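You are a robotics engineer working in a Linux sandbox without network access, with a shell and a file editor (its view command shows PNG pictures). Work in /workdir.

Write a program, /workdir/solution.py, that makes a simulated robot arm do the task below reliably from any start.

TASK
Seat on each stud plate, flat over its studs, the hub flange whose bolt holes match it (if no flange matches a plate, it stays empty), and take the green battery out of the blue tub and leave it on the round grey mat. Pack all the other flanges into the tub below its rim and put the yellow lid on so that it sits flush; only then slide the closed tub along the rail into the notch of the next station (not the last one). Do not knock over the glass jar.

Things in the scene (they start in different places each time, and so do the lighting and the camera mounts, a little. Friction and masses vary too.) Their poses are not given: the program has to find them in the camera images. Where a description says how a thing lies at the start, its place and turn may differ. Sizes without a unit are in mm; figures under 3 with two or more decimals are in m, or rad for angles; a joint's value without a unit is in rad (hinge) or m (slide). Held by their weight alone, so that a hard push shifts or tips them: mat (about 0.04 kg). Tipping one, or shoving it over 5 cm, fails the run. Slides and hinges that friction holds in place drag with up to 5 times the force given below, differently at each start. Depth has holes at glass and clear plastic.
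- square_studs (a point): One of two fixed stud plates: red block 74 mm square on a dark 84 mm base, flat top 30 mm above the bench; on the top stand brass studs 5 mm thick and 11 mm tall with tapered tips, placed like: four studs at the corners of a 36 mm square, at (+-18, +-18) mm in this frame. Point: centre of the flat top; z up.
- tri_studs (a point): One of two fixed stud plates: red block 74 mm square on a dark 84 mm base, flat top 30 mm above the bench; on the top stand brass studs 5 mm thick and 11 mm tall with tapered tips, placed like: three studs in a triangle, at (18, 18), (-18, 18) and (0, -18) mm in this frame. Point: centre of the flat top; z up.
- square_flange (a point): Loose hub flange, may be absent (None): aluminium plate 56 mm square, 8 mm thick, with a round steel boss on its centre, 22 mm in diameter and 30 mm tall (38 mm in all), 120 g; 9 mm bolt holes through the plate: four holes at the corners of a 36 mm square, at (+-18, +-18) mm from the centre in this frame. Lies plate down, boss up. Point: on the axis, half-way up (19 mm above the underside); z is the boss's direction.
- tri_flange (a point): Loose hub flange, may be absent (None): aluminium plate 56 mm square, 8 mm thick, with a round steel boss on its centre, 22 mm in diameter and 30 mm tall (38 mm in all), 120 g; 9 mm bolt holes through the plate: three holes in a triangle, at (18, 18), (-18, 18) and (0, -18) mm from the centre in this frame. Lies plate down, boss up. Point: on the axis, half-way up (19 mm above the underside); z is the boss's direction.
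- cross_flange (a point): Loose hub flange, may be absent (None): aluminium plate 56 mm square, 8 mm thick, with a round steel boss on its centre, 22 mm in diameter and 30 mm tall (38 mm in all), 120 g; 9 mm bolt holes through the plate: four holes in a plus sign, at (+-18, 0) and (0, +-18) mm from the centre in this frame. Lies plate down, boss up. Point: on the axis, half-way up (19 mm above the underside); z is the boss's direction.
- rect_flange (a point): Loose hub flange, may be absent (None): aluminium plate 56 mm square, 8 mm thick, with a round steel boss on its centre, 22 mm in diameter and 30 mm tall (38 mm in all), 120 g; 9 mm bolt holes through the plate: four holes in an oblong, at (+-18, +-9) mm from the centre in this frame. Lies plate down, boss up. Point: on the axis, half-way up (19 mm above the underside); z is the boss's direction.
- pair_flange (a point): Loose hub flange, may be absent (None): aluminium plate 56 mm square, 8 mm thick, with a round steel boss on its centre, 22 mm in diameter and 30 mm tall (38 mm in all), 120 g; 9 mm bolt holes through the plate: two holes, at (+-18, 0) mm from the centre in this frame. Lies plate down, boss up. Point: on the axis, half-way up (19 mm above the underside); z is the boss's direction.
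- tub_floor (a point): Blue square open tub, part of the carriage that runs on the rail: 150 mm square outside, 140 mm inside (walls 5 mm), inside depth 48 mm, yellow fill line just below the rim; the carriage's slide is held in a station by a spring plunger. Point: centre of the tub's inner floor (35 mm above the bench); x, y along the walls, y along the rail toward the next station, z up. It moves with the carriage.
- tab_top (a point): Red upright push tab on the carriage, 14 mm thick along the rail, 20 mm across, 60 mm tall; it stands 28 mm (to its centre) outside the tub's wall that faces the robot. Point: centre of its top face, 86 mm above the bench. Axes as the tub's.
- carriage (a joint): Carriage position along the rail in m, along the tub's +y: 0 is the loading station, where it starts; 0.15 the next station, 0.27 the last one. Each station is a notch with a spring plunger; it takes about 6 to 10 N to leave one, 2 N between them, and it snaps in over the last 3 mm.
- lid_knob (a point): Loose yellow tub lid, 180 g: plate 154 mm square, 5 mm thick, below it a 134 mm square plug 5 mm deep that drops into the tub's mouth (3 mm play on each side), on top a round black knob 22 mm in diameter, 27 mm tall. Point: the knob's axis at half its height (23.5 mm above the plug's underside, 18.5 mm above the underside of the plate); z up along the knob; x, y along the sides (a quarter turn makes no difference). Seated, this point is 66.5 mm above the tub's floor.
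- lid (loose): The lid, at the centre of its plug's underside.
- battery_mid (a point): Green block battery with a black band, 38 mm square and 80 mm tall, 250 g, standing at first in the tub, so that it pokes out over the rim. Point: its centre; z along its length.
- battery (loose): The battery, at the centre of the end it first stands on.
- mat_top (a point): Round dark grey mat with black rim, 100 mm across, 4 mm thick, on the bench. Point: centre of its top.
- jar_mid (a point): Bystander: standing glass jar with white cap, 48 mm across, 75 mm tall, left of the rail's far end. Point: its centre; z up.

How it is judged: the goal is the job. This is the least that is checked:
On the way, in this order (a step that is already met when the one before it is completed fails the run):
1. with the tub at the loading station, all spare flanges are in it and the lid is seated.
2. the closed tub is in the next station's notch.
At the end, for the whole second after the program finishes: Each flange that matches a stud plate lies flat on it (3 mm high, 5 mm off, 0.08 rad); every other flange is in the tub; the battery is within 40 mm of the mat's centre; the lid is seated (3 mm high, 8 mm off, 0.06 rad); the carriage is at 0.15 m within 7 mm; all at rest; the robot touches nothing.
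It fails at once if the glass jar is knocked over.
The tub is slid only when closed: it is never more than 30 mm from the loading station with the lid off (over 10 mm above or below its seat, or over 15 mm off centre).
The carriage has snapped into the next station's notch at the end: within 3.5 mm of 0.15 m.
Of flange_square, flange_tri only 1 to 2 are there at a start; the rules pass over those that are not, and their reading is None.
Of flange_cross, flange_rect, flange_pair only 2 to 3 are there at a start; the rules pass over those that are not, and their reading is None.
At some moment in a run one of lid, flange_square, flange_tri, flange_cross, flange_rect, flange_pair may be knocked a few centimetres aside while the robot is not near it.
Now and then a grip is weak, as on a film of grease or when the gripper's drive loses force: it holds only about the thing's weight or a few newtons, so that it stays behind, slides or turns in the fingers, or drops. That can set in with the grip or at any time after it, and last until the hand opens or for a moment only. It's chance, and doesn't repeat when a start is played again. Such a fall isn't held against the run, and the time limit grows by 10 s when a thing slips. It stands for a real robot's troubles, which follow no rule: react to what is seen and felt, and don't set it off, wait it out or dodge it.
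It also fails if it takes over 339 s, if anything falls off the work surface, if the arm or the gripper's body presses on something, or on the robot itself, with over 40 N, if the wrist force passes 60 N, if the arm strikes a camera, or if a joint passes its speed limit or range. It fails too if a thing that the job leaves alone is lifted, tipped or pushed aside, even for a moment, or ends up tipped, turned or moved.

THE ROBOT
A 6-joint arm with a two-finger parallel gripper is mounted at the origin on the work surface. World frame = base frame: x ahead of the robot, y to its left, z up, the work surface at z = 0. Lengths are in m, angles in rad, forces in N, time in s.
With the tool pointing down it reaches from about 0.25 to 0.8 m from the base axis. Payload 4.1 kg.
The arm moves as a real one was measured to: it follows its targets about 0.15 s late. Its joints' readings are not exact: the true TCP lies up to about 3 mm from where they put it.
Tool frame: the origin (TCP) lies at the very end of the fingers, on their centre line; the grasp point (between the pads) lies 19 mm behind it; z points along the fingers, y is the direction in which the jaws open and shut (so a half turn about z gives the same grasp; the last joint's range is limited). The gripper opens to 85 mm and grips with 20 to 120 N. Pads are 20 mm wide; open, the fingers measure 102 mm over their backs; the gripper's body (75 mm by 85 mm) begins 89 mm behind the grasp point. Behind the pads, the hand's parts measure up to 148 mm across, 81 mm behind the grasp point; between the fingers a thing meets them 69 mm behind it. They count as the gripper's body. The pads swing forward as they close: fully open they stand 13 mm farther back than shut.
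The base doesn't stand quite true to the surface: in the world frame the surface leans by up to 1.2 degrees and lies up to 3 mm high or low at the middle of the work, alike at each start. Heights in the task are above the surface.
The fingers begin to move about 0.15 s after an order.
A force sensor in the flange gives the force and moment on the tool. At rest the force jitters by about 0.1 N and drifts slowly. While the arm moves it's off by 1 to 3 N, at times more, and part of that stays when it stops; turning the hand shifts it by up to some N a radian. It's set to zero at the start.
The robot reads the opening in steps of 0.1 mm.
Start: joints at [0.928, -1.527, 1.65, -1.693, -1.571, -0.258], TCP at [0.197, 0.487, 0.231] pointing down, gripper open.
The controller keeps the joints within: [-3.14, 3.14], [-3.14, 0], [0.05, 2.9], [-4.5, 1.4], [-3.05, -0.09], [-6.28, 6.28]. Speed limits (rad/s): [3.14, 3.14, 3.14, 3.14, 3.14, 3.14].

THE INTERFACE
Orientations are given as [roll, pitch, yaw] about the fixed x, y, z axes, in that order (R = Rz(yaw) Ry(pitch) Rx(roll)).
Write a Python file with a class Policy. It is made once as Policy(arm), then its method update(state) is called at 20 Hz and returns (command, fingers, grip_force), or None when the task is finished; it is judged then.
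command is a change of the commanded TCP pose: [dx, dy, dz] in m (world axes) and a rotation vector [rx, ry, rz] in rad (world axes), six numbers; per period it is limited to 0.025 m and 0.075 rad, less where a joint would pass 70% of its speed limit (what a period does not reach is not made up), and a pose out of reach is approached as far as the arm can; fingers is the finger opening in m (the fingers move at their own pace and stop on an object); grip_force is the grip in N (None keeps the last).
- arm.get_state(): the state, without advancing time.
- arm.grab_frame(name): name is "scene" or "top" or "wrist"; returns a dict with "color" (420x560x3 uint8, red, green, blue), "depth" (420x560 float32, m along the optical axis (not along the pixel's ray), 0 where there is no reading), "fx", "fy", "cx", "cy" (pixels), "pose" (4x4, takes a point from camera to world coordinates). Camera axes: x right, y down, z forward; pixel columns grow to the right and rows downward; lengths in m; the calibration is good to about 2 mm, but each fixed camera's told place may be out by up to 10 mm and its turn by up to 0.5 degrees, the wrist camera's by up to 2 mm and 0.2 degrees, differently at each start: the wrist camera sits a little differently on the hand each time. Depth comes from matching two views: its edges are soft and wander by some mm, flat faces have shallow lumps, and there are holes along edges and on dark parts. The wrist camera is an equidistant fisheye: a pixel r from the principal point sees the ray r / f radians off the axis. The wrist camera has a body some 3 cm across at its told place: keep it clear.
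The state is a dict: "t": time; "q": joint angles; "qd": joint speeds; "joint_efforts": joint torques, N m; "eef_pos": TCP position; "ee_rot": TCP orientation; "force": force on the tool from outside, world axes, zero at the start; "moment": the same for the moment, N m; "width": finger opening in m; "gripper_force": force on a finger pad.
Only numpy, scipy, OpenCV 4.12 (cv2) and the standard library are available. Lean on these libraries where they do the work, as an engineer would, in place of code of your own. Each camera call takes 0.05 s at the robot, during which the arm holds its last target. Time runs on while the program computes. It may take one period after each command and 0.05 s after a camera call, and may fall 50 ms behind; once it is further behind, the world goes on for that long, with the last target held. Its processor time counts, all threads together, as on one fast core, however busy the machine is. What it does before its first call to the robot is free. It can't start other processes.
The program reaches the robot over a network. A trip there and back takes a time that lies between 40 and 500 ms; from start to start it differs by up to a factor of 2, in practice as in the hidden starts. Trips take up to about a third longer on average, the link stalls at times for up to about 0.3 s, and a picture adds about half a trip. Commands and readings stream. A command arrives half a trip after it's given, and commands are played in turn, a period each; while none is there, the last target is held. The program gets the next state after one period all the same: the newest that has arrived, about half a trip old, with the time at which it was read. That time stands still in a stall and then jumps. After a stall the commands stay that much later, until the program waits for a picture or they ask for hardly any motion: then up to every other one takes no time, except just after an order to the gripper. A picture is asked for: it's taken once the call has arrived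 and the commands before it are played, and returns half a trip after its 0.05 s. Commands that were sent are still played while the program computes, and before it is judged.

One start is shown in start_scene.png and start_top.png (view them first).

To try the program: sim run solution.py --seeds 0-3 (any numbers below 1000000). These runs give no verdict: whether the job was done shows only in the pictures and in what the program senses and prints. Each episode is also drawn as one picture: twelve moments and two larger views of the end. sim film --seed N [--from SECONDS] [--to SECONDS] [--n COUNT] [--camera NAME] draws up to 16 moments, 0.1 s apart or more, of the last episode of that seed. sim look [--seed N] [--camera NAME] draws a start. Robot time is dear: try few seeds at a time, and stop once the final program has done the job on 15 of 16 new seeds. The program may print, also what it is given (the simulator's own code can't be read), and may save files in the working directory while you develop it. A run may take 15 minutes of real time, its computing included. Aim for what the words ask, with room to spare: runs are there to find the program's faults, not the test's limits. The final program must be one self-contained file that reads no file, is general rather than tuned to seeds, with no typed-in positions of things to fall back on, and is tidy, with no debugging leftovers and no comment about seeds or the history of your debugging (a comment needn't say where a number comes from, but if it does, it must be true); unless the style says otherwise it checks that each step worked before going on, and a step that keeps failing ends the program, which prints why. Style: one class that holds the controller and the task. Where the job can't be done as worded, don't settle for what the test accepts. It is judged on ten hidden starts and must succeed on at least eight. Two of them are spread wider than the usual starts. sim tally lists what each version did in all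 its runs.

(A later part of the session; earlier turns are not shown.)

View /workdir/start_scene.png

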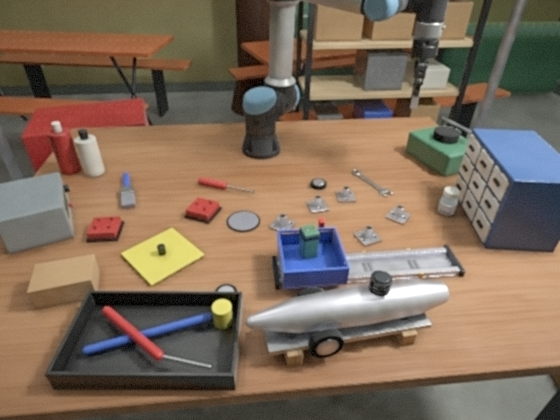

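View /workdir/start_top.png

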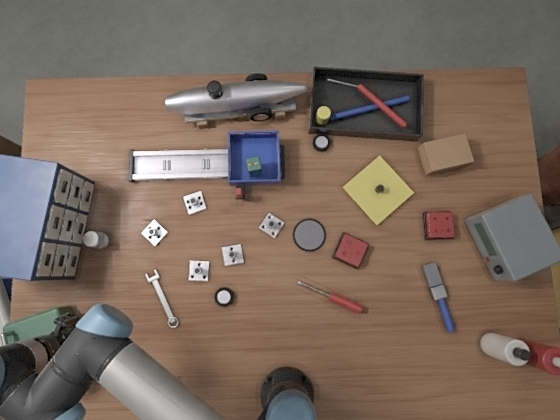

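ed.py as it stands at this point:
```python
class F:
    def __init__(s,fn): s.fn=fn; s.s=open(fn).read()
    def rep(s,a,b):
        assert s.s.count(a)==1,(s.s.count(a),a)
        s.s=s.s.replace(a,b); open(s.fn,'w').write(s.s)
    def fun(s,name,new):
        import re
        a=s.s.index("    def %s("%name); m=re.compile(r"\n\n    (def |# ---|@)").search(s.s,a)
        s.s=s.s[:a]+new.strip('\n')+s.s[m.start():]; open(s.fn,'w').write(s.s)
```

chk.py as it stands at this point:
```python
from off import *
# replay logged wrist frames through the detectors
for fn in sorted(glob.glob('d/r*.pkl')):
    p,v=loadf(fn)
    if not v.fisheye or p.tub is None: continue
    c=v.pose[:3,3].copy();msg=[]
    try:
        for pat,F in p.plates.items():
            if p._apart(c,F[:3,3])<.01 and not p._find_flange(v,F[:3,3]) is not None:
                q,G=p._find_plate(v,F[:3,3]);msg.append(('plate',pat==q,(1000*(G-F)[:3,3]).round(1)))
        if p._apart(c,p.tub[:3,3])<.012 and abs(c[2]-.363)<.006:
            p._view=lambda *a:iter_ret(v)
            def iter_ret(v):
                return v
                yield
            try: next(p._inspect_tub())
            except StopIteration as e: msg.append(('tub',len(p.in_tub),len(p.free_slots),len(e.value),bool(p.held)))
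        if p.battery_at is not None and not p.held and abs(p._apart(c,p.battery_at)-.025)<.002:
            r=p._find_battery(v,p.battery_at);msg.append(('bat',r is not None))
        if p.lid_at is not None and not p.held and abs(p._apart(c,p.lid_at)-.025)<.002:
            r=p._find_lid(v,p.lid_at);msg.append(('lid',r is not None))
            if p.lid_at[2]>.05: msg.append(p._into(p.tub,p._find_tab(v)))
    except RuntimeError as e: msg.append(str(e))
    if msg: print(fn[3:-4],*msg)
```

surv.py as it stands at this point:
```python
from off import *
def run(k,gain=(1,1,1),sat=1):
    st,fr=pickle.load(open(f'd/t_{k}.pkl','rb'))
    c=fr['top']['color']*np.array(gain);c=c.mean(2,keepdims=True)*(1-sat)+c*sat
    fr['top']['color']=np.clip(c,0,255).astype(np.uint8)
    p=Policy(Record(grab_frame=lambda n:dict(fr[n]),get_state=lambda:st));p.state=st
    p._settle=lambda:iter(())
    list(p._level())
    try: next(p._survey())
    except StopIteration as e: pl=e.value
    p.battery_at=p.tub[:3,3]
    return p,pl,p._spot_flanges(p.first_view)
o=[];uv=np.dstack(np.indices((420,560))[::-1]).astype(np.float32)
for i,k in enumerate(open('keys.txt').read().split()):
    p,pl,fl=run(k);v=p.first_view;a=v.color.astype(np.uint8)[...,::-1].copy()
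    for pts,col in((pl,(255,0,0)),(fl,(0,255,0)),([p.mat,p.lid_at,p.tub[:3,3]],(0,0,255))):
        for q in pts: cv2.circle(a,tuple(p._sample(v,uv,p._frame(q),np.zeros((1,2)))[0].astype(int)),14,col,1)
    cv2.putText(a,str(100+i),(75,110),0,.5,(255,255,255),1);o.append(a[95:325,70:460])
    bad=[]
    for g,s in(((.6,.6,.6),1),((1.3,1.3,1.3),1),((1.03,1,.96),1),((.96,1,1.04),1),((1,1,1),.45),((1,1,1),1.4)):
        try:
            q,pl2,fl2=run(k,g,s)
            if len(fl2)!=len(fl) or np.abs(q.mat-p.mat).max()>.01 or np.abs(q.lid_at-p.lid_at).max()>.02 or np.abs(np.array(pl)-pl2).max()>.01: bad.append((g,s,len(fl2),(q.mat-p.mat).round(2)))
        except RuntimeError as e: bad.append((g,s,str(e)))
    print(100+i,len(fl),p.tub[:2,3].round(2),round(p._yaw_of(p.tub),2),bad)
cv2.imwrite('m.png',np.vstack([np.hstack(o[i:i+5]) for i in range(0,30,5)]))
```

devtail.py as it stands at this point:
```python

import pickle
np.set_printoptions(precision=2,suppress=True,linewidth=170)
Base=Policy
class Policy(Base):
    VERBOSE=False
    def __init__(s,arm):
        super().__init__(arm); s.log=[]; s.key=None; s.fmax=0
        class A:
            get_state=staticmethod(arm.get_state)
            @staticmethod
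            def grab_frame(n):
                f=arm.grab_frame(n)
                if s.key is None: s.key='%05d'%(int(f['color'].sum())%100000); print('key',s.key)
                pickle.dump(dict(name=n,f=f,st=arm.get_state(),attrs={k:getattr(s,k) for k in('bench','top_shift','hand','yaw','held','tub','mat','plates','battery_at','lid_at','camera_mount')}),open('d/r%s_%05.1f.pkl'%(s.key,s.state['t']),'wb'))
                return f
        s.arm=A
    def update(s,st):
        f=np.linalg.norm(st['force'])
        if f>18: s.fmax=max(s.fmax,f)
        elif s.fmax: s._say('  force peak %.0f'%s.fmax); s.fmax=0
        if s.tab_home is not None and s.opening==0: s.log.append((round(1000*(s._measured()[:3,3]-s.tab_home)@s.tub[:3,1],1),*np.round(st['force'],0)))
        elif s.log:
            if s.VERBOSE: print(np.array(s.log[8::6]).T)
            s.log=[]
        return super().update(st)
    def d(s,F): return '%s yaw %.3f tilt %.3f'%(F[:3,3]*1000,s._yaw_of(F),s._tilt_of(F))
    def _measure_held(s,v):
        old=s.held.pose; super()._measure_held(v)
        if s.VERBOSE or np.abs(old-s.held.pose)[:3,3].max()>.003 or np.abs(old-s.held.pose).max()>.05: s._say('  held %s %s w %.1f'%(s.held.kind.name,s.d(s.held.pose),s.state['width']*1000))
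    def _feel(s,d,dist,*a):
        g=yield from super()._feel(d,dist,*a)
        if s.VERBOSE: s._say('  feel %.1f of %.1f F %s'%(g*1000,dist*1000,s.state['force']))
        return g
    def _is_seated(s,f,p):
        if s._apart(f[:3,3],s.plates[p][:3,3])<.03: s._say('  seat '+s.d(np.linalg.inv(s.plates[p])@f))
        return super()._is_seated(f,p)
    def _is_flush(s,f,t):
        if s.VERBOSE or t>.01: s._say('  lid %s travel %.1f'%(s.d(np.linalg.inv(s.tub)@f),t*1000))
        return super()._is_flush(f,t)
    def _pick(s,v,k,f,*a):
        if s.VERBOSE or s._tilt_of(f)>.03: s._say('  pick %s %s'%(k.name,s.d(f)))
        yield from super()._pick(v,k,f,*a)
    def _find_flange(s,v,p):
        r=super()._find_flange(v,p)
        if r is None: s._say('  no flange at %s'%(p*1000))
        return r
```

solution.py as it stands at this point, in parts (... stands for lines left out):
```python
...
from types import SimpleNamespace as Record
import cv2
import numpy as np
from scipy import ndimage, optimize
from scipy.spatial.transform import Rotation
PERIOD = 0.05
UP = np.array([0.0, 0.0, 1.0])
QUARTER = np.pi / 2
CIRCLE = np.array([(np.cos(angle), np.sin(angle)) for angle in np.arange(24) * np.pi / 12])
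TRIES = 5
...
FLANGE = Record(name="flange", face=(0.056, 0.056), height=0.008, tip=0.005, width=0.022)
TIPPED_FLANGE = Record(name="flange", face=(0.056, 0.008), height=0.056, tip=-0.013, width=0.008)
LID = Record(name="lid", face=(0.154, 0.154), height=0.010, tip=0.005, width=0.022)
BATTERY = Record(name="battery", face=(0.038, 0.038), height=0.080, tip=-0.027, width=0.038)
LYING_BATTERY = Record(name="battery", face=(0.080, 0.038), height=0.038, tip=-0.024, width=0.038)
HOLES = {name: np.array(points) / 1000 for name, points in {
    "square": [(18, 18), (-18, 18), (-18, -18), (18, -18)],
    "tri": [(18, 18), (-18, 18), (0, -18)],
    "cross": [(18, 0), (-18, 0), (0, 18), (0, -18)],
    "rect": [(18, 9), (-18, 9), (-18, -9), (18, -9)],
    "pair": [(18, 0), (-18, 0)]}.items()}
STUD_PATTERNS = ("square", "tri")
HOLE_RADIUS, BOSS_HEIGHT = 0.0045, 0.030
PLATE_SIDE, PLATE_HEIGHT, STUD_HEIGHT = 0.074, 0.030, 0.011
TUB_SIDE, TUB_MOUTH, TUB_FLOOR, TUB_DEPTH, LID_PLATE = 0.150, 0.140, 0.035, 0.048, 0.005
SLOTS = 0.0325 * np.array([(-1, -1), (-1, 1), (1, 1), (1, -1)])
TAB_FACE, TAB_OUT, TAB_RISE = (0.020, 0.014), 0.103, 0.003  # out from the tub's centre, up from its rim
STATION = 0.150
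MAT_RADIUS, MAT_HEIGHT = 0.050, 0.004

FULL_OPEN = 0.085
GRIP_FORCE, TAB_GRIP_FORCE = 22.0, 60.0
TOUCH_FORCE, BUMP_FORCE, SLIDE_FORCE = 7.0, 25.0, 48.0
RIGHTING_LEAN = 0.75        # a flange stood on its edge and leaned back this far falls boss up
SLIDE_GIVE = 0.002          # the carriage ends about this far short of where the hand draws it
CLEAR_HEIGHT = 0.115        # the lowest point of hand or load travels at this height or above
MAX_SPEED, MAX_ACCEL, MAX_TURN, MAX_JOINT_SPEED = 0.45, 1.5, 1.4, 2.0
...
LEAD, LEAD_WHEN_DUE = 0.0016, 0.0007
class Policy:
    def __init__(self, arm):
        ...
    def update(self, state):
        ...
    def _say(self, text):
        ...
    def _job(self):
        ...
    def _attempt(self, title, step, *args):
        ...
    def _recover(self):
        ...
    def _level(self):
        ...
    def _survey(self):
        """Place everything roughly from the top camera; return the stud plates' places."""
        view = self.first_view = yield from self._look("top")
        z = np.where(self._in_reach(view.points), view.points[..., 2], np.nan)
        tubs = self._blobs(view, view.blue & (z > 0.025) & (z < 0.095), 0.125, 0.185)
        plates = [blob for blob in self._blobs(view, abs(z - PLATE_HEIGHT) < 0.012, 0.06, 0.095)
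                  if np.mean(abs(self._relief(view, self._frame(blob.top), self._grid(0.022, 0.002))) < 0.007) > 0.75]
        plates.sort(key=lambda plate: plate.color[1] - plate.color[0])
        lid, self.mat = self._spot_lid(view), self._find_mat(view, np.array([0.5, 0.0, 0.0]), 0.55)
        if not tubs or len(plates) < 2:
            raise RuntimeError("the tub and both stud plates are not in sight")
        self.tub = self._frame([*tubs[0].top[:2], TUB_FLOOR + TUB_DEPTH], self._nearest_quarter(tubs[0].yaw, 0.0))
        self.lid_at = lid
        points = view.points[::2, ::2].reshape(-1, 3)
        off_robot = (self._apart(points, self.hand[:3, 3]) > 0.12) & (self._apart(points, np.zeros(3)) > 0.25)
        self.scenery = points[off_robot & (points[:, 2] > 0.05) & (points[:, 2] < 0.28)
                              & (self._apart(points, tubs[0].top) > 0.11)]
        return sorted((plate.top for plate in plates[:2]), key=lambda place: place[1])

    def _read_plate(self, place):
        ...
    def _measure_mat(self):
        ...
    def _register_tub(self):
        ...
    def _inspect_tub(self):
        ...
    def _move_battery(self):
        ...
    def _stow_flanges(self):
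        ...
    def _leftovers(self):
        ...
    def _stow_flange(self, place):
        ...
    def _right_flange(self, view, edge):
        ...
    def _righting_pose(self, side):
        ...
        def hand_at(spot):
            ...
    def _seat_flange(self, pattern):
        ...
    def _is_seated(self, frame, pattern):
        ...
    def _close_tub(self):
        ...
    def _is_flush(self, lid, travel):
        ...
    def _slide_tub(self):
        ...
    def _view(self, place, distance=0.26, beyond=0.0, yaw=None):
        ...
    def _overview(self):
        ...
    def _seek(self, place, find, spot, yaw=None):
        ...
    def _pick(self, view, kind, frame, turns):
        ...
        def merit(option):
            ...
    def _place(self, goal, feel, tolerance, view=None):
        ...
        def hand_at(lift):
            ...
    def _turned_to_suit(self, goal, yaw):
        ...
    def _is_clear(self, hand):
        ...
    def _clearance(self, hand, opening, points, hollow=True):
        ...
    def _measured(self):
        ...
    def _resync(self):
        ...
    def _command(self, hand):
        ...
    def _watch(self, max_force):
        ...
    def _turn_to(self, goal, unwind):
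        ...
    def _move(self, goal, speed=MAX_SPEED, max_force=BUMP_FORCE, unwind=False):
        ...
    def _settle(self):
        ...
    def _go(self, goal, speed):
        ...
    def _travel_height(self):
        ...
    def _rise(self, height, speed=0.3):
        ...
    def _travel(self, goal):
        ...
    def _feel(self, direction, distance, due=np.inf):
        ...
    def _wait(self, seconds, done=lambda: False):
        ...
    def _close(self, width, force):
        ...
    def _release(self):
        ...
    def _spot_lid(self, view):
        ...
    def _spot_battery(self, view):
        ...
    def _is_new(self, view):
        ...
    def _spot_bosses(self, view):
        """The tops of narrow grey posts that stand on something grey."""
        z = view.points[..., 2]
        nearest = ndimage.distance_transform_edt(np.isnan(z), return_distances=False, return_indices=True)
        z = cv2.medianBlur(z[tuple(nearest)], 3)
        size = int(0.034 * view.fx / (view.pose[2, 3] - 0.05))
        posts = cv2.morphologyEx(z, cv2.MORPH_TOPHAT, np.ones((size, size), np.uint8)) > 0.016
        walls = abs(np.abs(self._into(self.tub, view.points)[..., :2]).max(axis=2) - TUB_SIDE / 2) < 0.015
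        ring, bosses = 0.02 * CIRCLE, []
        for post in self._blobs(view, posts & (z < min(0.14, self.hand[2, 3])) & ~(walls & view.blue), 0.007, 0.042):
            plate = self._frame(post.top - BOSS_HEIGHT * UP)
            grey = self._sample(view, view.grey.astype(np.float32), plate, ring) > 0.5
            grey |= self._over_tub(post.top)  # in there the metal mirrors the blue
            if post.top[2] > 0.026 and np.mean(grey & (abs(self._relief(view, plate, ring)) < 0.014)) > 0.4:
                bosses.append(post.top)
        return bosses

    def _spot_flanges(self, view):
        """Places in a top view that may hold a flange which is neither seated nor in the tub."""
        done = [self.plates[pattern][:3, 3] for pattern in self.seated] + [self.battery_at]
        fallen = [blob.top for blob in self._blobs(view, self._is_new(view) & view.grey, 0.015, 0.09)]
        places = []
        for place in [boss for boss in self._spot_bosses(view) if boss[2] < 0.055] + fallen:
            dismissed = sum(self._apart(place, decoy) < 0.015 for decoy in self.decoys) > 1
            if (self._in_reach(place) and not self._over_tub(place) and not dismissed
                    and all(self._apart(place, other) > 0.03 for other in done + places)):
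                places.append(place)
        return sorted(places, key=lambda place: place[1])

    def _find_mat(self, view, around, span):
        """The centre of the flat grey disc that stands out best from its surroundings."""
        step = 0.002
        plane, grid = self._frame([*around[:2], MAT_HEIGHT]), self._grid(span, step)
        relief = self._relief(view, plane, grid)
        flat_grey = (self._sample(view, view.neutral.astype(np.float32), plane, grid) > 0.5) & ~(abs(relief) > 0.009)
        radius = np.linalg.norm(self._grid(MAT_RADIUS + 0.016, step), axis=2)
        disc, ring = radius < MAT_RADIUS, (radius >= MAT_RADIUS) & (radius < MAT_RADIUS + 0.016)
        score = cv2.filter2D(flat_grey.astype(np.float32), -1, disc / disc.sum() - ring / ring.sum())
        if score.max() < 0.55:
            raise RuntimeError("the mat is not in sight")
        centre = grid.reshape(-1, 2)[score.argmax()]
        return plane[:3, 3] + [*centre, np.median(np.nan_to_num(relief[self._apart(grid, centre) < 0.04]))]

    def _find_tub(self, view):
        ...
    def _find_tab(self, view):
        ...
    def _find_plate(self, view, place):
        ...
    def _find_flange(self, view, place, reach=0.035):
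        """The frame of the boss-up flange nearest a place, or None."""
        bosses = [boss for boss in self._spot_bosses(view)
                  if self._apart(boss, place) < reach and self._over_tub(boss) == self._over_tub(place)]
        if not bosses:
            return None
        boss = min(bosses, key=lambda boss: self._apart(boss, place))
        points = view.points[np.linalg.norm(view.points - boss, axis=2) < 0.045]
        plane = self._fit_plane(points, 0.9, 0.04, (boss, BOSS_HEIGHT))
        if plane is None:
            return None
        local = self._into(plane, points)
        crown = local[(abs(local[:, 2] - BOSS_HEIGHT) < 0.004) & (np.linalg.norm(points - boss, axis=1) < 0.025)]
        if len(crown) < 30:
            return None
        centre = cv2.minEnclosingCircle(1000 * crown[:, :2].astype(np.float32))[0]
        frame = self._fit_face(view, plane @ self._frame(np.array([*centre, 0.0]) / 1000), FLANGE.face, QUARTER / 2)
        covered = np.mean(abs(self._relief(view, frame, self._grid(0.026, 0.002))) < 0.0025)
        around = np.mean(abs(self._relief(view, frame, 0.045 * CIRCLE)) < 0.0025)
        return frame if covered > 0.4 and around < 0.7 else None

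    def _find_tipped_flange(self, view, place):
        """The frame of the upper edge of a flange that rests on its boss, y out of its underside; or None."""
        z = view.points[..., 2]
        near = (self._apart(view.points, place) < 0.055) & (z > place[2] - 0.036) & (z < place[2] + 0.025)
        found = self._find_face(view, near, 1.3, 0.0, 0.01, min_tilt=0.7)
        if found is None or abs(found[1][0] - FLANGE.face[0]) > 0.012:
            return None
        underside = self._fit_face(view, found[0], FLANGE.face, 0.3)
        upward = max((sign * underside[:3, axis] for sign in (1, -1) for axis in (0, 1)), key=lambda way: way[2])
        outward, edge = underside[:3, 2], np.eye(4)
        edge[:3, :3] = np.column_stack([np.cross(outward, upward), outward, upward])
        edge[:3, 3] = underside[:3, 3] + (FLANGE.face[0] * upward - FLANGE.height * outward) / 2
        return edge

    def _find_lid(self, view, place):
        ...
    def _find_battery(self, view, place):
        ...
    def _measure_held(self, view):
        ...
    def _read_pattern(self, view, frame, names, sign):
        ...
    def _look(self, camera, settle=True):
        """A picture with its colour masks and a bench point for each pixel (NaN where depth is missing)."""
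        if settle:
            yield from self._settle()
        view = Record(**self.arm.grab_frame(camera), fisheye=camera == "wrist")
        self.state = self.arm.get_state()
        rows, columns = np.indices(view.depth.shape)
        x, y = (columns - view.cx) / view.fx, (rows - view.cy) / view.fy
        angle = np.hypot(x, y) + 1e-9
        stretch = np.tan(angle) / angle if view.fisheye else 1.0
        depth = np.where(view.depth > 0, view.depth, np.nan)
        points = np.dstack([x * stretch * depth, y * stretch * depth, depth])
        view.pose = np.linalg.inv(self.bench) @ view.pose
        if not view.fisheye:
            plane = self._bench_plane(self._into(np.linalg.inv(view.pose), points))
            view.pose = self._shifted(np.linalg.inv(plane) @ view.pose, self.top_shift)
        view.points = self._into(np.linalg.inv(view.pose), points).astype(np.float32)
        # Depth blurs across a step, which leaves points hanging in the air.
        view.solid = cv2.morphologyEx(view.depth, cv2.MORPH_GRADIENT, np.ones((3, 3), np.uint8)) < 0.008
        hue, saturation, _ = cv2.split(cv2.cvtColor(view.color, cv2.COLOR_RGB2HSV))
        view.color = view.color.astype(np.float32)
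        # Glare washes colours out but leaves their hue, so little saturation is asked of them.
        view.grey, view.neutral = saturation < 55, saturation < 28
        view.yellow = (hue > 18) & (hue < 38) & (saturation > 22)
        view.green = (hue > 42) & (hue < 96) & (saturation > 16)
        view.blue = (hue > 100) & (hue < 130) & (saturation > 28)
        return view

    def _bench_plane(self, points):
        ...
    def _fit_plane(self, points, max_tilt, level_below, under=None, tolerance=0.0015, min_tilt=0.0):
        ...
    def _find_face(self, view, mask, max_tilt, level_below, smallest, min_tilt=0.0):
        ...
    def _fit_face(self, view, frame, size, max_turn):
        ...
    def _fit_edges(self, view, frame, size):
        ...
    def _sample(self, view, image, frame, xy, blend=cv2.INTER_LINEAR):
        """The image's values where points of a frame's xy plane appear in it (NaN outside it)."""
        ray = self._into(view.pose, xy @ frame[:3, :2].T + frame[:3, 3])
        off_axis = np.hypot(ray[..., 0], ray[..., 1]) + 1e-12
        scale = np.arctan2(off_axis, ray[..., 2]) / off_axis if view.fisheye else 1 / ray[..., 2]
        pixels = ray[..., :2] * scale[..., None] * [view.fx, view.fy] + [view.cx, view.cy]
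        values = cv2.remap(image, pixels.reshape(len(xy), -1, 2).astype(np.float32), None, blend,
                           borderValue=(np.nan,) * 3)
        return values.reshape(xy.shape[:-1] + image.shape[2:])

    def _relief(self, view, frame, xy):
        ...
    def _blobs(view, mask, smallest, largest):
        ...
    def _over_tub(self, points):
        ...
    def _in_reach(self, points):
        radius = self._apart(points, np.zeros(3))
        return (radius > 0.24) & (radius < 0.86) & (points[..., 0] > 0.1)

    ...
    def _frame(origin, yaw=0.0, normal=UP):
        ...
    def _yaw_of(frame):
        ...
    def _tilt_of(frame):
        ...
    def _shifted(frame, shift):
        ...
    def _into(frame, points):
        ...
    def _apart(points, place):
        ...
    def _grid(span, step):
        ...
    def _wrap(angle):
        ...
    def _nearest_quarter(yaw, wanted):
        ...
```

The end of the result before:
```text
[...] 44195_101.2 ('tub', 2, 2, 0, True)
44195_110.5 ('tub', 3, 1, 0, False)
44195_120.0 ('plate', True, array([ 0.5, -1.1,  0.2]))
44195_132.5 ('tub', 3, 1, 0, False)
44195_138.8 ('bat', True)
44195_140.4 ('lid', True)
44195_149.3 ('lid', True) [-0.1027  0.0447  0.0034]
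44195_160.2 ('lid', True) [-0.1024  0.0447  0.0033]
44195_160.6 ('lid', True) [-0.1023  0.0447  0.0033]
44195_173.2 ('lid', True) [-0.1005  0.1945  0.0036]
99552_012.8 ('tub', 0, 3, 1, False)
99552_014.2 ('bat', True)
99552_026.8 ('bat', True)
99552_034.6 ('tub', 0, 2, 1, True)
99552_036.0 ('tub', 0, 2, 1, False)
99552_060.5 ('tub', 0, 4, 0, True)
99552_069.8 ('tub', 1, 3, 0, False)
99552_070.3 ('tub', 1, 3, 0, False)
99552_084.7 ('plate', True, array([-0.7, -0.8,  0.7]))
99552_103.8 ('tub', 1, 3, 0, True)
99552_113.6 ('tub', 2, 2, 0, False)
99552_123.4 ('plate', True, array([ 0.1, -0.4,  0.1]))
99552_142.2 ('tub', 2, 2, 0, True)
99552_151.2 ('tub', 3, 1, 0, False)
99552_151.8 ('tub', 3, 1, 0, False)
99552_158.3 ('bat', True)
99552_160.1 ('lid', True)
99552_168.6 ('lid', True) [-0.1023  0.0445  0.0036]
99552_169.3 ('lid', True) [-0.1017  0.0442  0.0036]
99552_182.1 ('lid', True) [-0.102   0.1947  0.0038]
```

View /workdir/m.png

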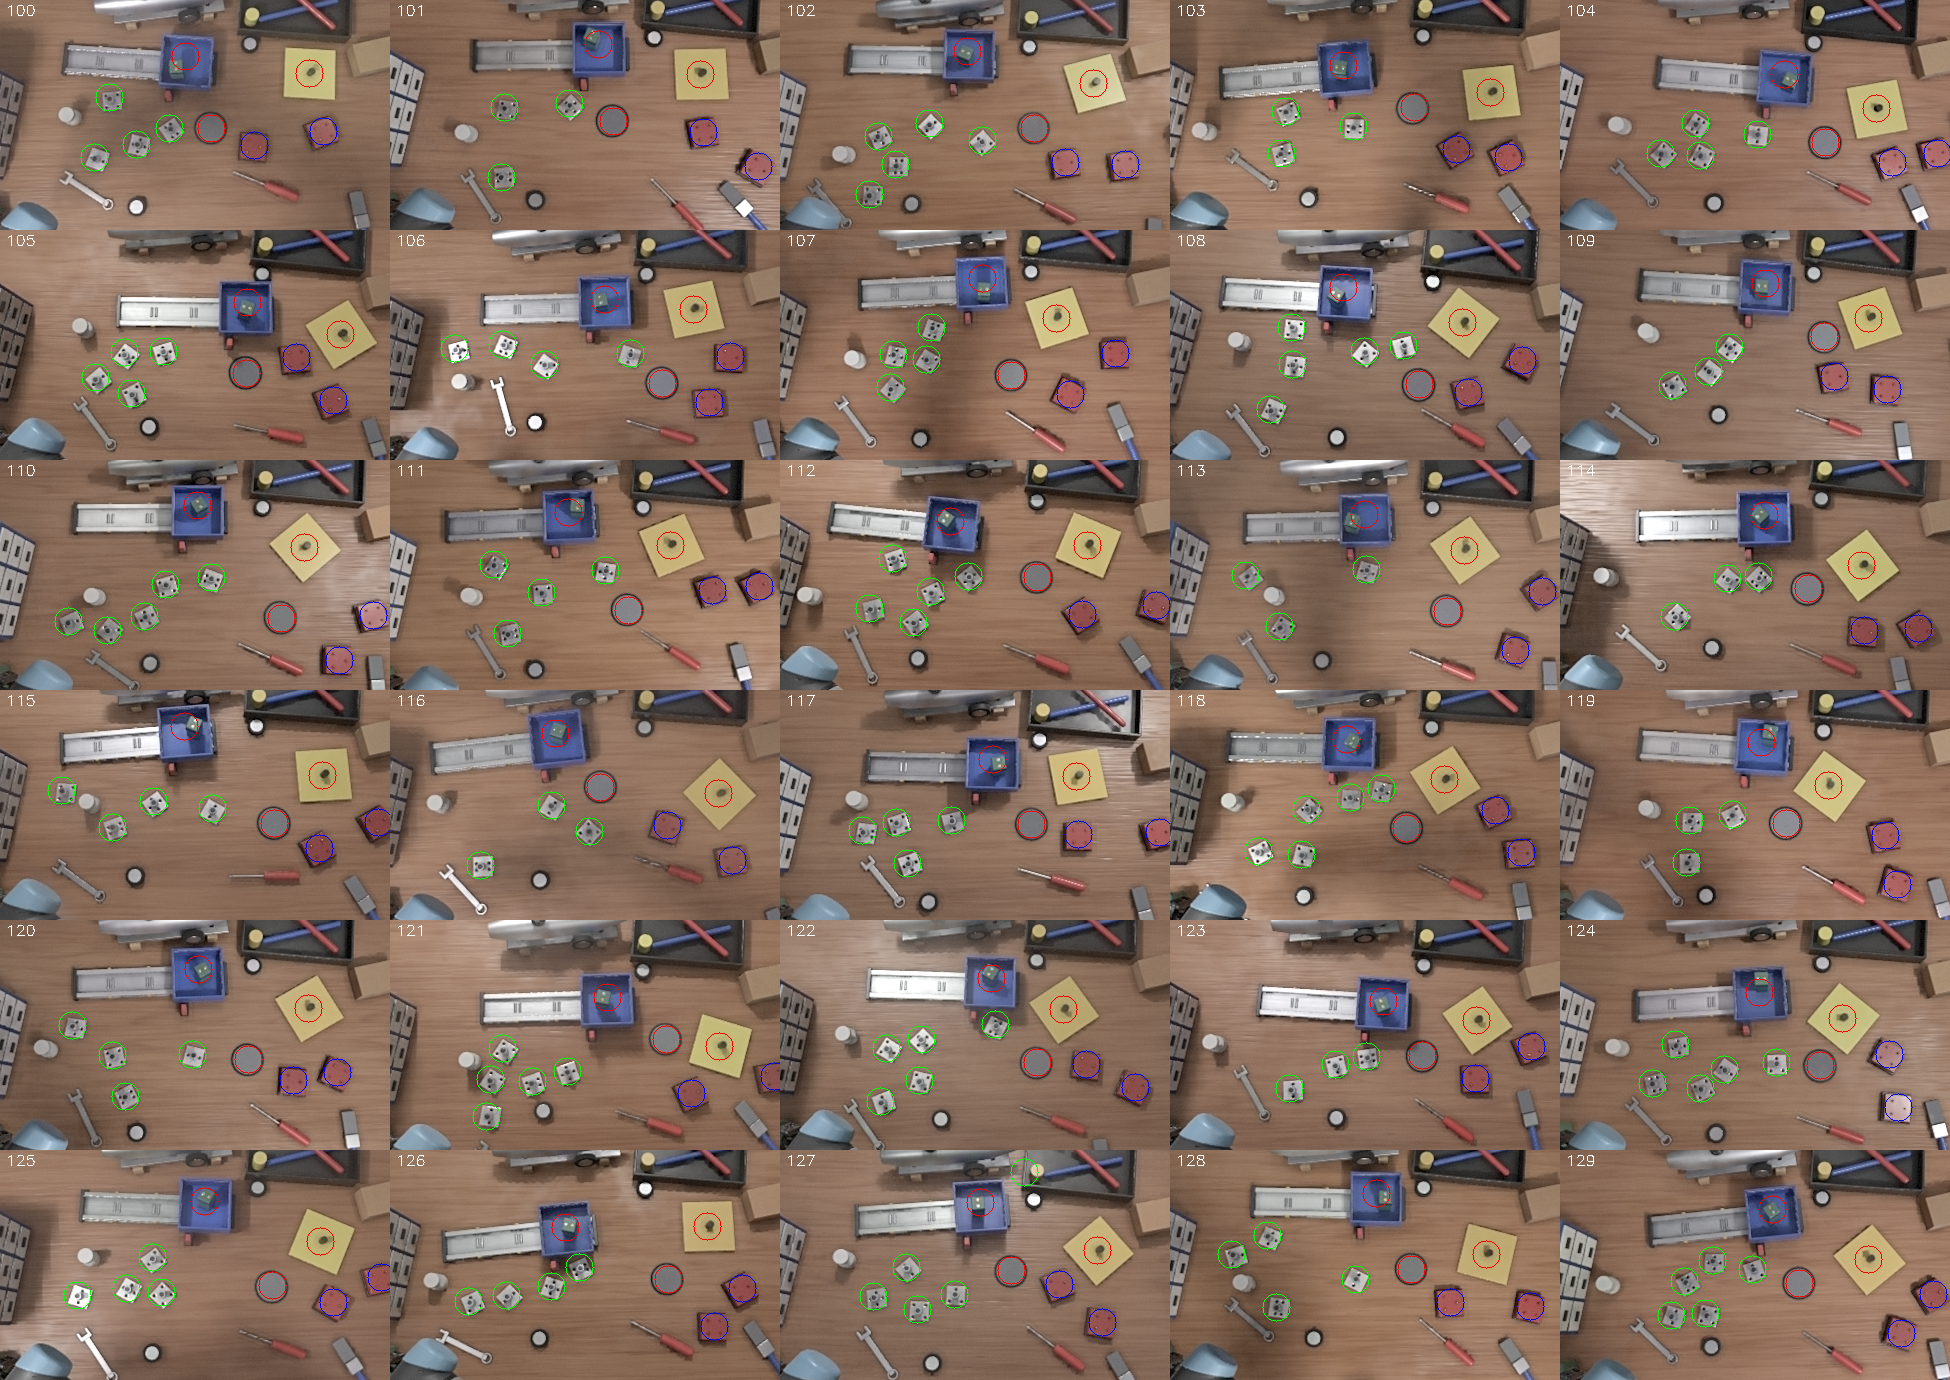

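```bash
cd /workdir; python3 - <<'E'
from ed import F
f=F('solution.py')
f.rep("        view.grey, view.neutral = saturation < 55, saturation < 28\n","")
f.rep("        # Glare washes","        view.grey = saturation < 55\n        view.cool_grey = view.grey & (view.color[..., 0] < 1.14 * view.color[..., 2])\n        # Glare washes")
f.rep("""        flat_grey = (self._sample(view, view.neutral.astype(np.float32), plane, grid) > 0.5) & ~(abs(relief) > 0.009)
""","""        flat_grey = np.nan_to_num(self._sample(view, view.cool_grey, plane, grid)) * ~(abs(relief) > 0.009)
""")
f.rep("flat_grey.astype(np.float32)","flat_grey")
f.rep("view.grey.astype(np.float32)","view.grey")
f.rep("""        values = cv2.remap(image, pixels.reshape(len(xy), -1, 2).astype(np.float32), None, blend,
                           borderValue=(np.nan,) * 3)""","""        values = cv2.remap(image.astype(np.float32, copy=False), pixels.reshape(len(xy), -1, 2).astype(np.float32),
                           None, blend, borderValue=(np.nan,) * 3)""")
f.rep("0.125, 0.185)","0.125, 0.21)")
f.rep("""        self.tub = self._frame([*tubs[0].top[:2], TUB_FLOOR + TUB_DEPTH], self._nearest_quarter(tubs[0].yaw, 0.0))
        self.lid_at = lid
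""","""        centre, _, angle = cv2.minAreaRect(tubs[0].points[tubs[0].points[:, 2] > 0.06, :2].copy())
        self.tub = self._frame([*centre, TUB_FLOOR + TUB_DEPTH], self._nearest_quarter(np.radians(angle), 0.0))
        self.lid_at = self._spot_lid(view)
        self.mat = self._find_mat(view, np.zeros(3), MAX_REACH)
""")
f.rep("        lid, self.mat = self._spot_lid(view), self._find_mat(view, np.array([0.5, 0.0, 0.0]), 0.55)\n","")
f.rep("(radius > 0.24) & (radius < 0.86)","(radius > MIN_REACH) & (radius < MAX_REACH + 0.06)")
f.rep("FULL_OPEN = 0.085","MIN_REACH, MAX_REACH, FULL_OPEN = 0.25, 0.8, 0.085")
f.rep("""            if (self._in_reach(place) and not self._over_tub(place) and not dismissed
""","""            reachable = self._in_reach(place) and self._apart(place, np.zeros(3)) < MAX_REACH
            if (reachable and not self._over_tub(place) and not dismissed
""")
f.rep("""        covered = np.mean(abs(self._relief(view, frame, self._grid(0.026, 0.002))) < 0.0025)
        around = np.mean(abs(self._relief(view, frame, 0.045 * CIRCLE)) < 0.0025)
        return frame if covered > 0.4 and around < 0.7 else None
""","""        return frame if self._is_flange_face(view, frame) else None

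    def _is_flange_face(self, view, frame):
        \"\"\"Whether the depth shows a flat face in this frame that ends about where a flange would.\"\"\"
        covered = np.mean(abs(self._relief(view, frame, self._grid(0.026, 0.002))) < 0.002)
        around = np.mean(abs(self._relief(view, frame, 0.045 * CIRCLE)) < 0.002)
        return covered > 0.45 and around < 0.7
""")
f.rep("""FLANGE.face, 0.3)
""","""FLANGE.face, 0.3)
        if not self._is_flange_face(view, underside):
            return None
""")
g=F('surv.py');g.rep("if len(fl2)!=len(fl)","if len(fl2)<min(len(fl),5)")
g=F('devtail.py');g.rep("    def _find_flange(s,v,p):\n        r=super()._find_flange(v,p)","    def _find_flange(s,v,p,**k):\n        r=super()._find_flange(v,p,**k)")
g.rep("        if s.VERBOSE: s._say('  feel","        if s.VERBOSE or not a or abs(g-a[0])>.0015: s._say('  feel")
E
python3 surv.py | grep -v '\[\]$'; python3 chk.py | grep tub | awk '{print $3,$4,$5}' | sort | uniq -c; rm d/r*; cat solution.py devtail.py > dev.py; sim run dev.py --seeds 115,121,124,126
```

```text
      3 0, 0, 1,
      4 0, 2, 1,
      1 0, 3, 1,
      7 0, 4, 0,
      3 1, 0, 1,
     13 1, 3, 0,
      9 2, 2, 0,
      4 3, 1, 0,
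seed 115: ran (143.97 s, 2.32 s of it while the program computed)
  peaks (forces smoothed over 0.04 s; joint_speed as a share of its limit): {'wrist_N': 14.35, 'joint_speed': 0.53}
  printed:
    key 31964
    [ 27.6 s] the battery is on the mat
    [ 42.4 s] put the pair flange in the tub
    [ 58.8 s] put the cross flange in the tub
    [ 76.6 s] put the rect flange in the tub
    [ 98.0 s]   seat [-0.42  0.69  7.78] yaw 0.002 tilt 0.000
    [ 98.0 s] the square flange is seated
    [105.2 s] seated: square; flanges in the tub: 3
    [107.5 s] the battery is on the mat
    [112.6 s] closing the tub: the lid slipped out of the fingers
    [120.8 s]   held lid [ 0.17 -0.14 -9.13] yaw 1.570 tilt 0.000 w 19.7
    [128.1 s] the lid is flush
    [142.6 s]   lid [  1.45 149.91   4.4 ] yaw 1.572 tilt 0.000 travel 150.3
    [142.6 s] the closed tub is 150.3 mm along the rail
    [142.6 s] job done
seed 121: ran (170.72 s, 2.75 s of it while the program computed)
  peaks (forces smoothed over 0.04 s; joint_speed as a share of its limit): {'wrist_N': 13.85, 'joint_speed': 0.62}
  printed:
    key 24717
    [ 27.9 s] the battery is on the mat
    [ 43.6 s] put the cross flange in the tub
    [ 61.0 s] put the rect flange in the tub
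    [ 82.8 s]   seat [-0.22  0.6   7.78] yaw -0.002 tilt 0.000
    [ 82.8 s] the square flange is seated
    [ 86.7 s]   no flange at [402.1  329.87  35.86]
    [107.9 s]   seat [-0.95  0.1   8.11] yaw -0.000 tilt 0.000
    [107.9 s] the tri flange is seated
    [123.2 s]   held flange [  1.35  -1.53 -10.87] yaw 0.000 tilt 0.000 w 19.5
    [129.6 s] put the pair flange in the tub
    [136.1 s] seated: square, tri; flanges in the tub: 3
    [138.5 s] the battery is on the mat
    [154.0 s] the lid is flush
    [158.8 s]   force peak 19
    [169.3 s]   lid [  1.33 150.15   4.93] yaw 0.000 tilt 0.000 travel 150.2
    [169.3 s] the closed tub is 150.2 mm along the rail
    [169.3 s] job done
seed 124: ran (163.76 s, 2.51 s of it while the program computed)
  peaks (forces smoothed over 0.04 s; joint_speed as a share of its limit): {'wrist_N': 20.13, 'joint_speed': 0.53}
  printed:
    key 69587
    [ 26.7 s] the battery is on the mat
    [ 45.3 s]   seat [ 0.61 -0.36  8.11] yaw -0.005 tilt 0.000
    [ 45.3 s] the tri flange is seated
    [ 48.0 s]   no flange at [412.83 162.89  39.54]
    [ 57.7 s]   held flange [-0.46 -0.68 -9.07] yaw 1.575 tilt 0.000 w 19.7
    [ 63.7 s] put the pair flange in the tub
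    [ 85.3 s]   seat [-0.2   1.01  7.76] yaw -1.574 tilt 0.000
    [ 85.3 s] the square flange is seated
    [102.6 s] put the cross flange in the tub
    [121.6 s] put the rect flange in the tub
    [128.3 s] seated: square, tri; flanges in the tub: 3
    [130.8 s] the battery is on the mat
    [147.1 s] the lid is flush
    [156.6 s]   force peak 19
    [158.3 s]   force peak 27
    [162.4 s]   lid [  1.87 150.26   4.49] yaw 1.573 tilt 0.000 travel 149.9
    [162.4 s] the closed tub is 149.9 mm along the rail
    [162.4 s] job done
seed 126: ran (151.93 s, 2.38 s of it while the program computed)
  peaks (forces smoothed over 0.04 s; joint_speed as a share of its limit): {'wrist_N': 18.01, 'joint_speed': 0.57}
  printed:
    key 33353
    [ 27.8 s] the battery is on the mat
    [ 33.9 s] stowing a flange: the flange slipped out of the fingers
    [ 48.7 s] put the rect flange in the tub
    [ 56.1 s] stowing a flange: the flange slipped out of the fingers
    [ 71.6 s] put the cross flange in the tub
    [ 89.5 s] put the pair flange in the tub
    [110.7 s]   seat [ 0.19 -0.23  7.93] yaw 0.003 tilt 0.000
    [110.7 s] the tri flange is seated
    [117.6 s] seated: tri; flanges in the tub: 3
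    [119.9 s] the battery is on the mat
    [135.7 s] the lid is flush
    [141.5 s]   force peak 20
    [145.0 s]   force peak 20
    [150.6 s]   lid [  1.78 150.     4.66] yaw 0.000 tilt 0.000 travel 150.3
    [150.6 s] the closed tub is 150.3 mm along the rail
    [150.6 s] job done
seed 115 drawn, picture: /workdir/pics/film_67_115.png
seed 121 drawn, picture: /workdir/pics/film_67_121.png
seed 124 drawn, picture: /workdir/pics/film_67_124.png
seed 126 drawn, picture: /workdir/pics/film_67_126.png
4 run
```

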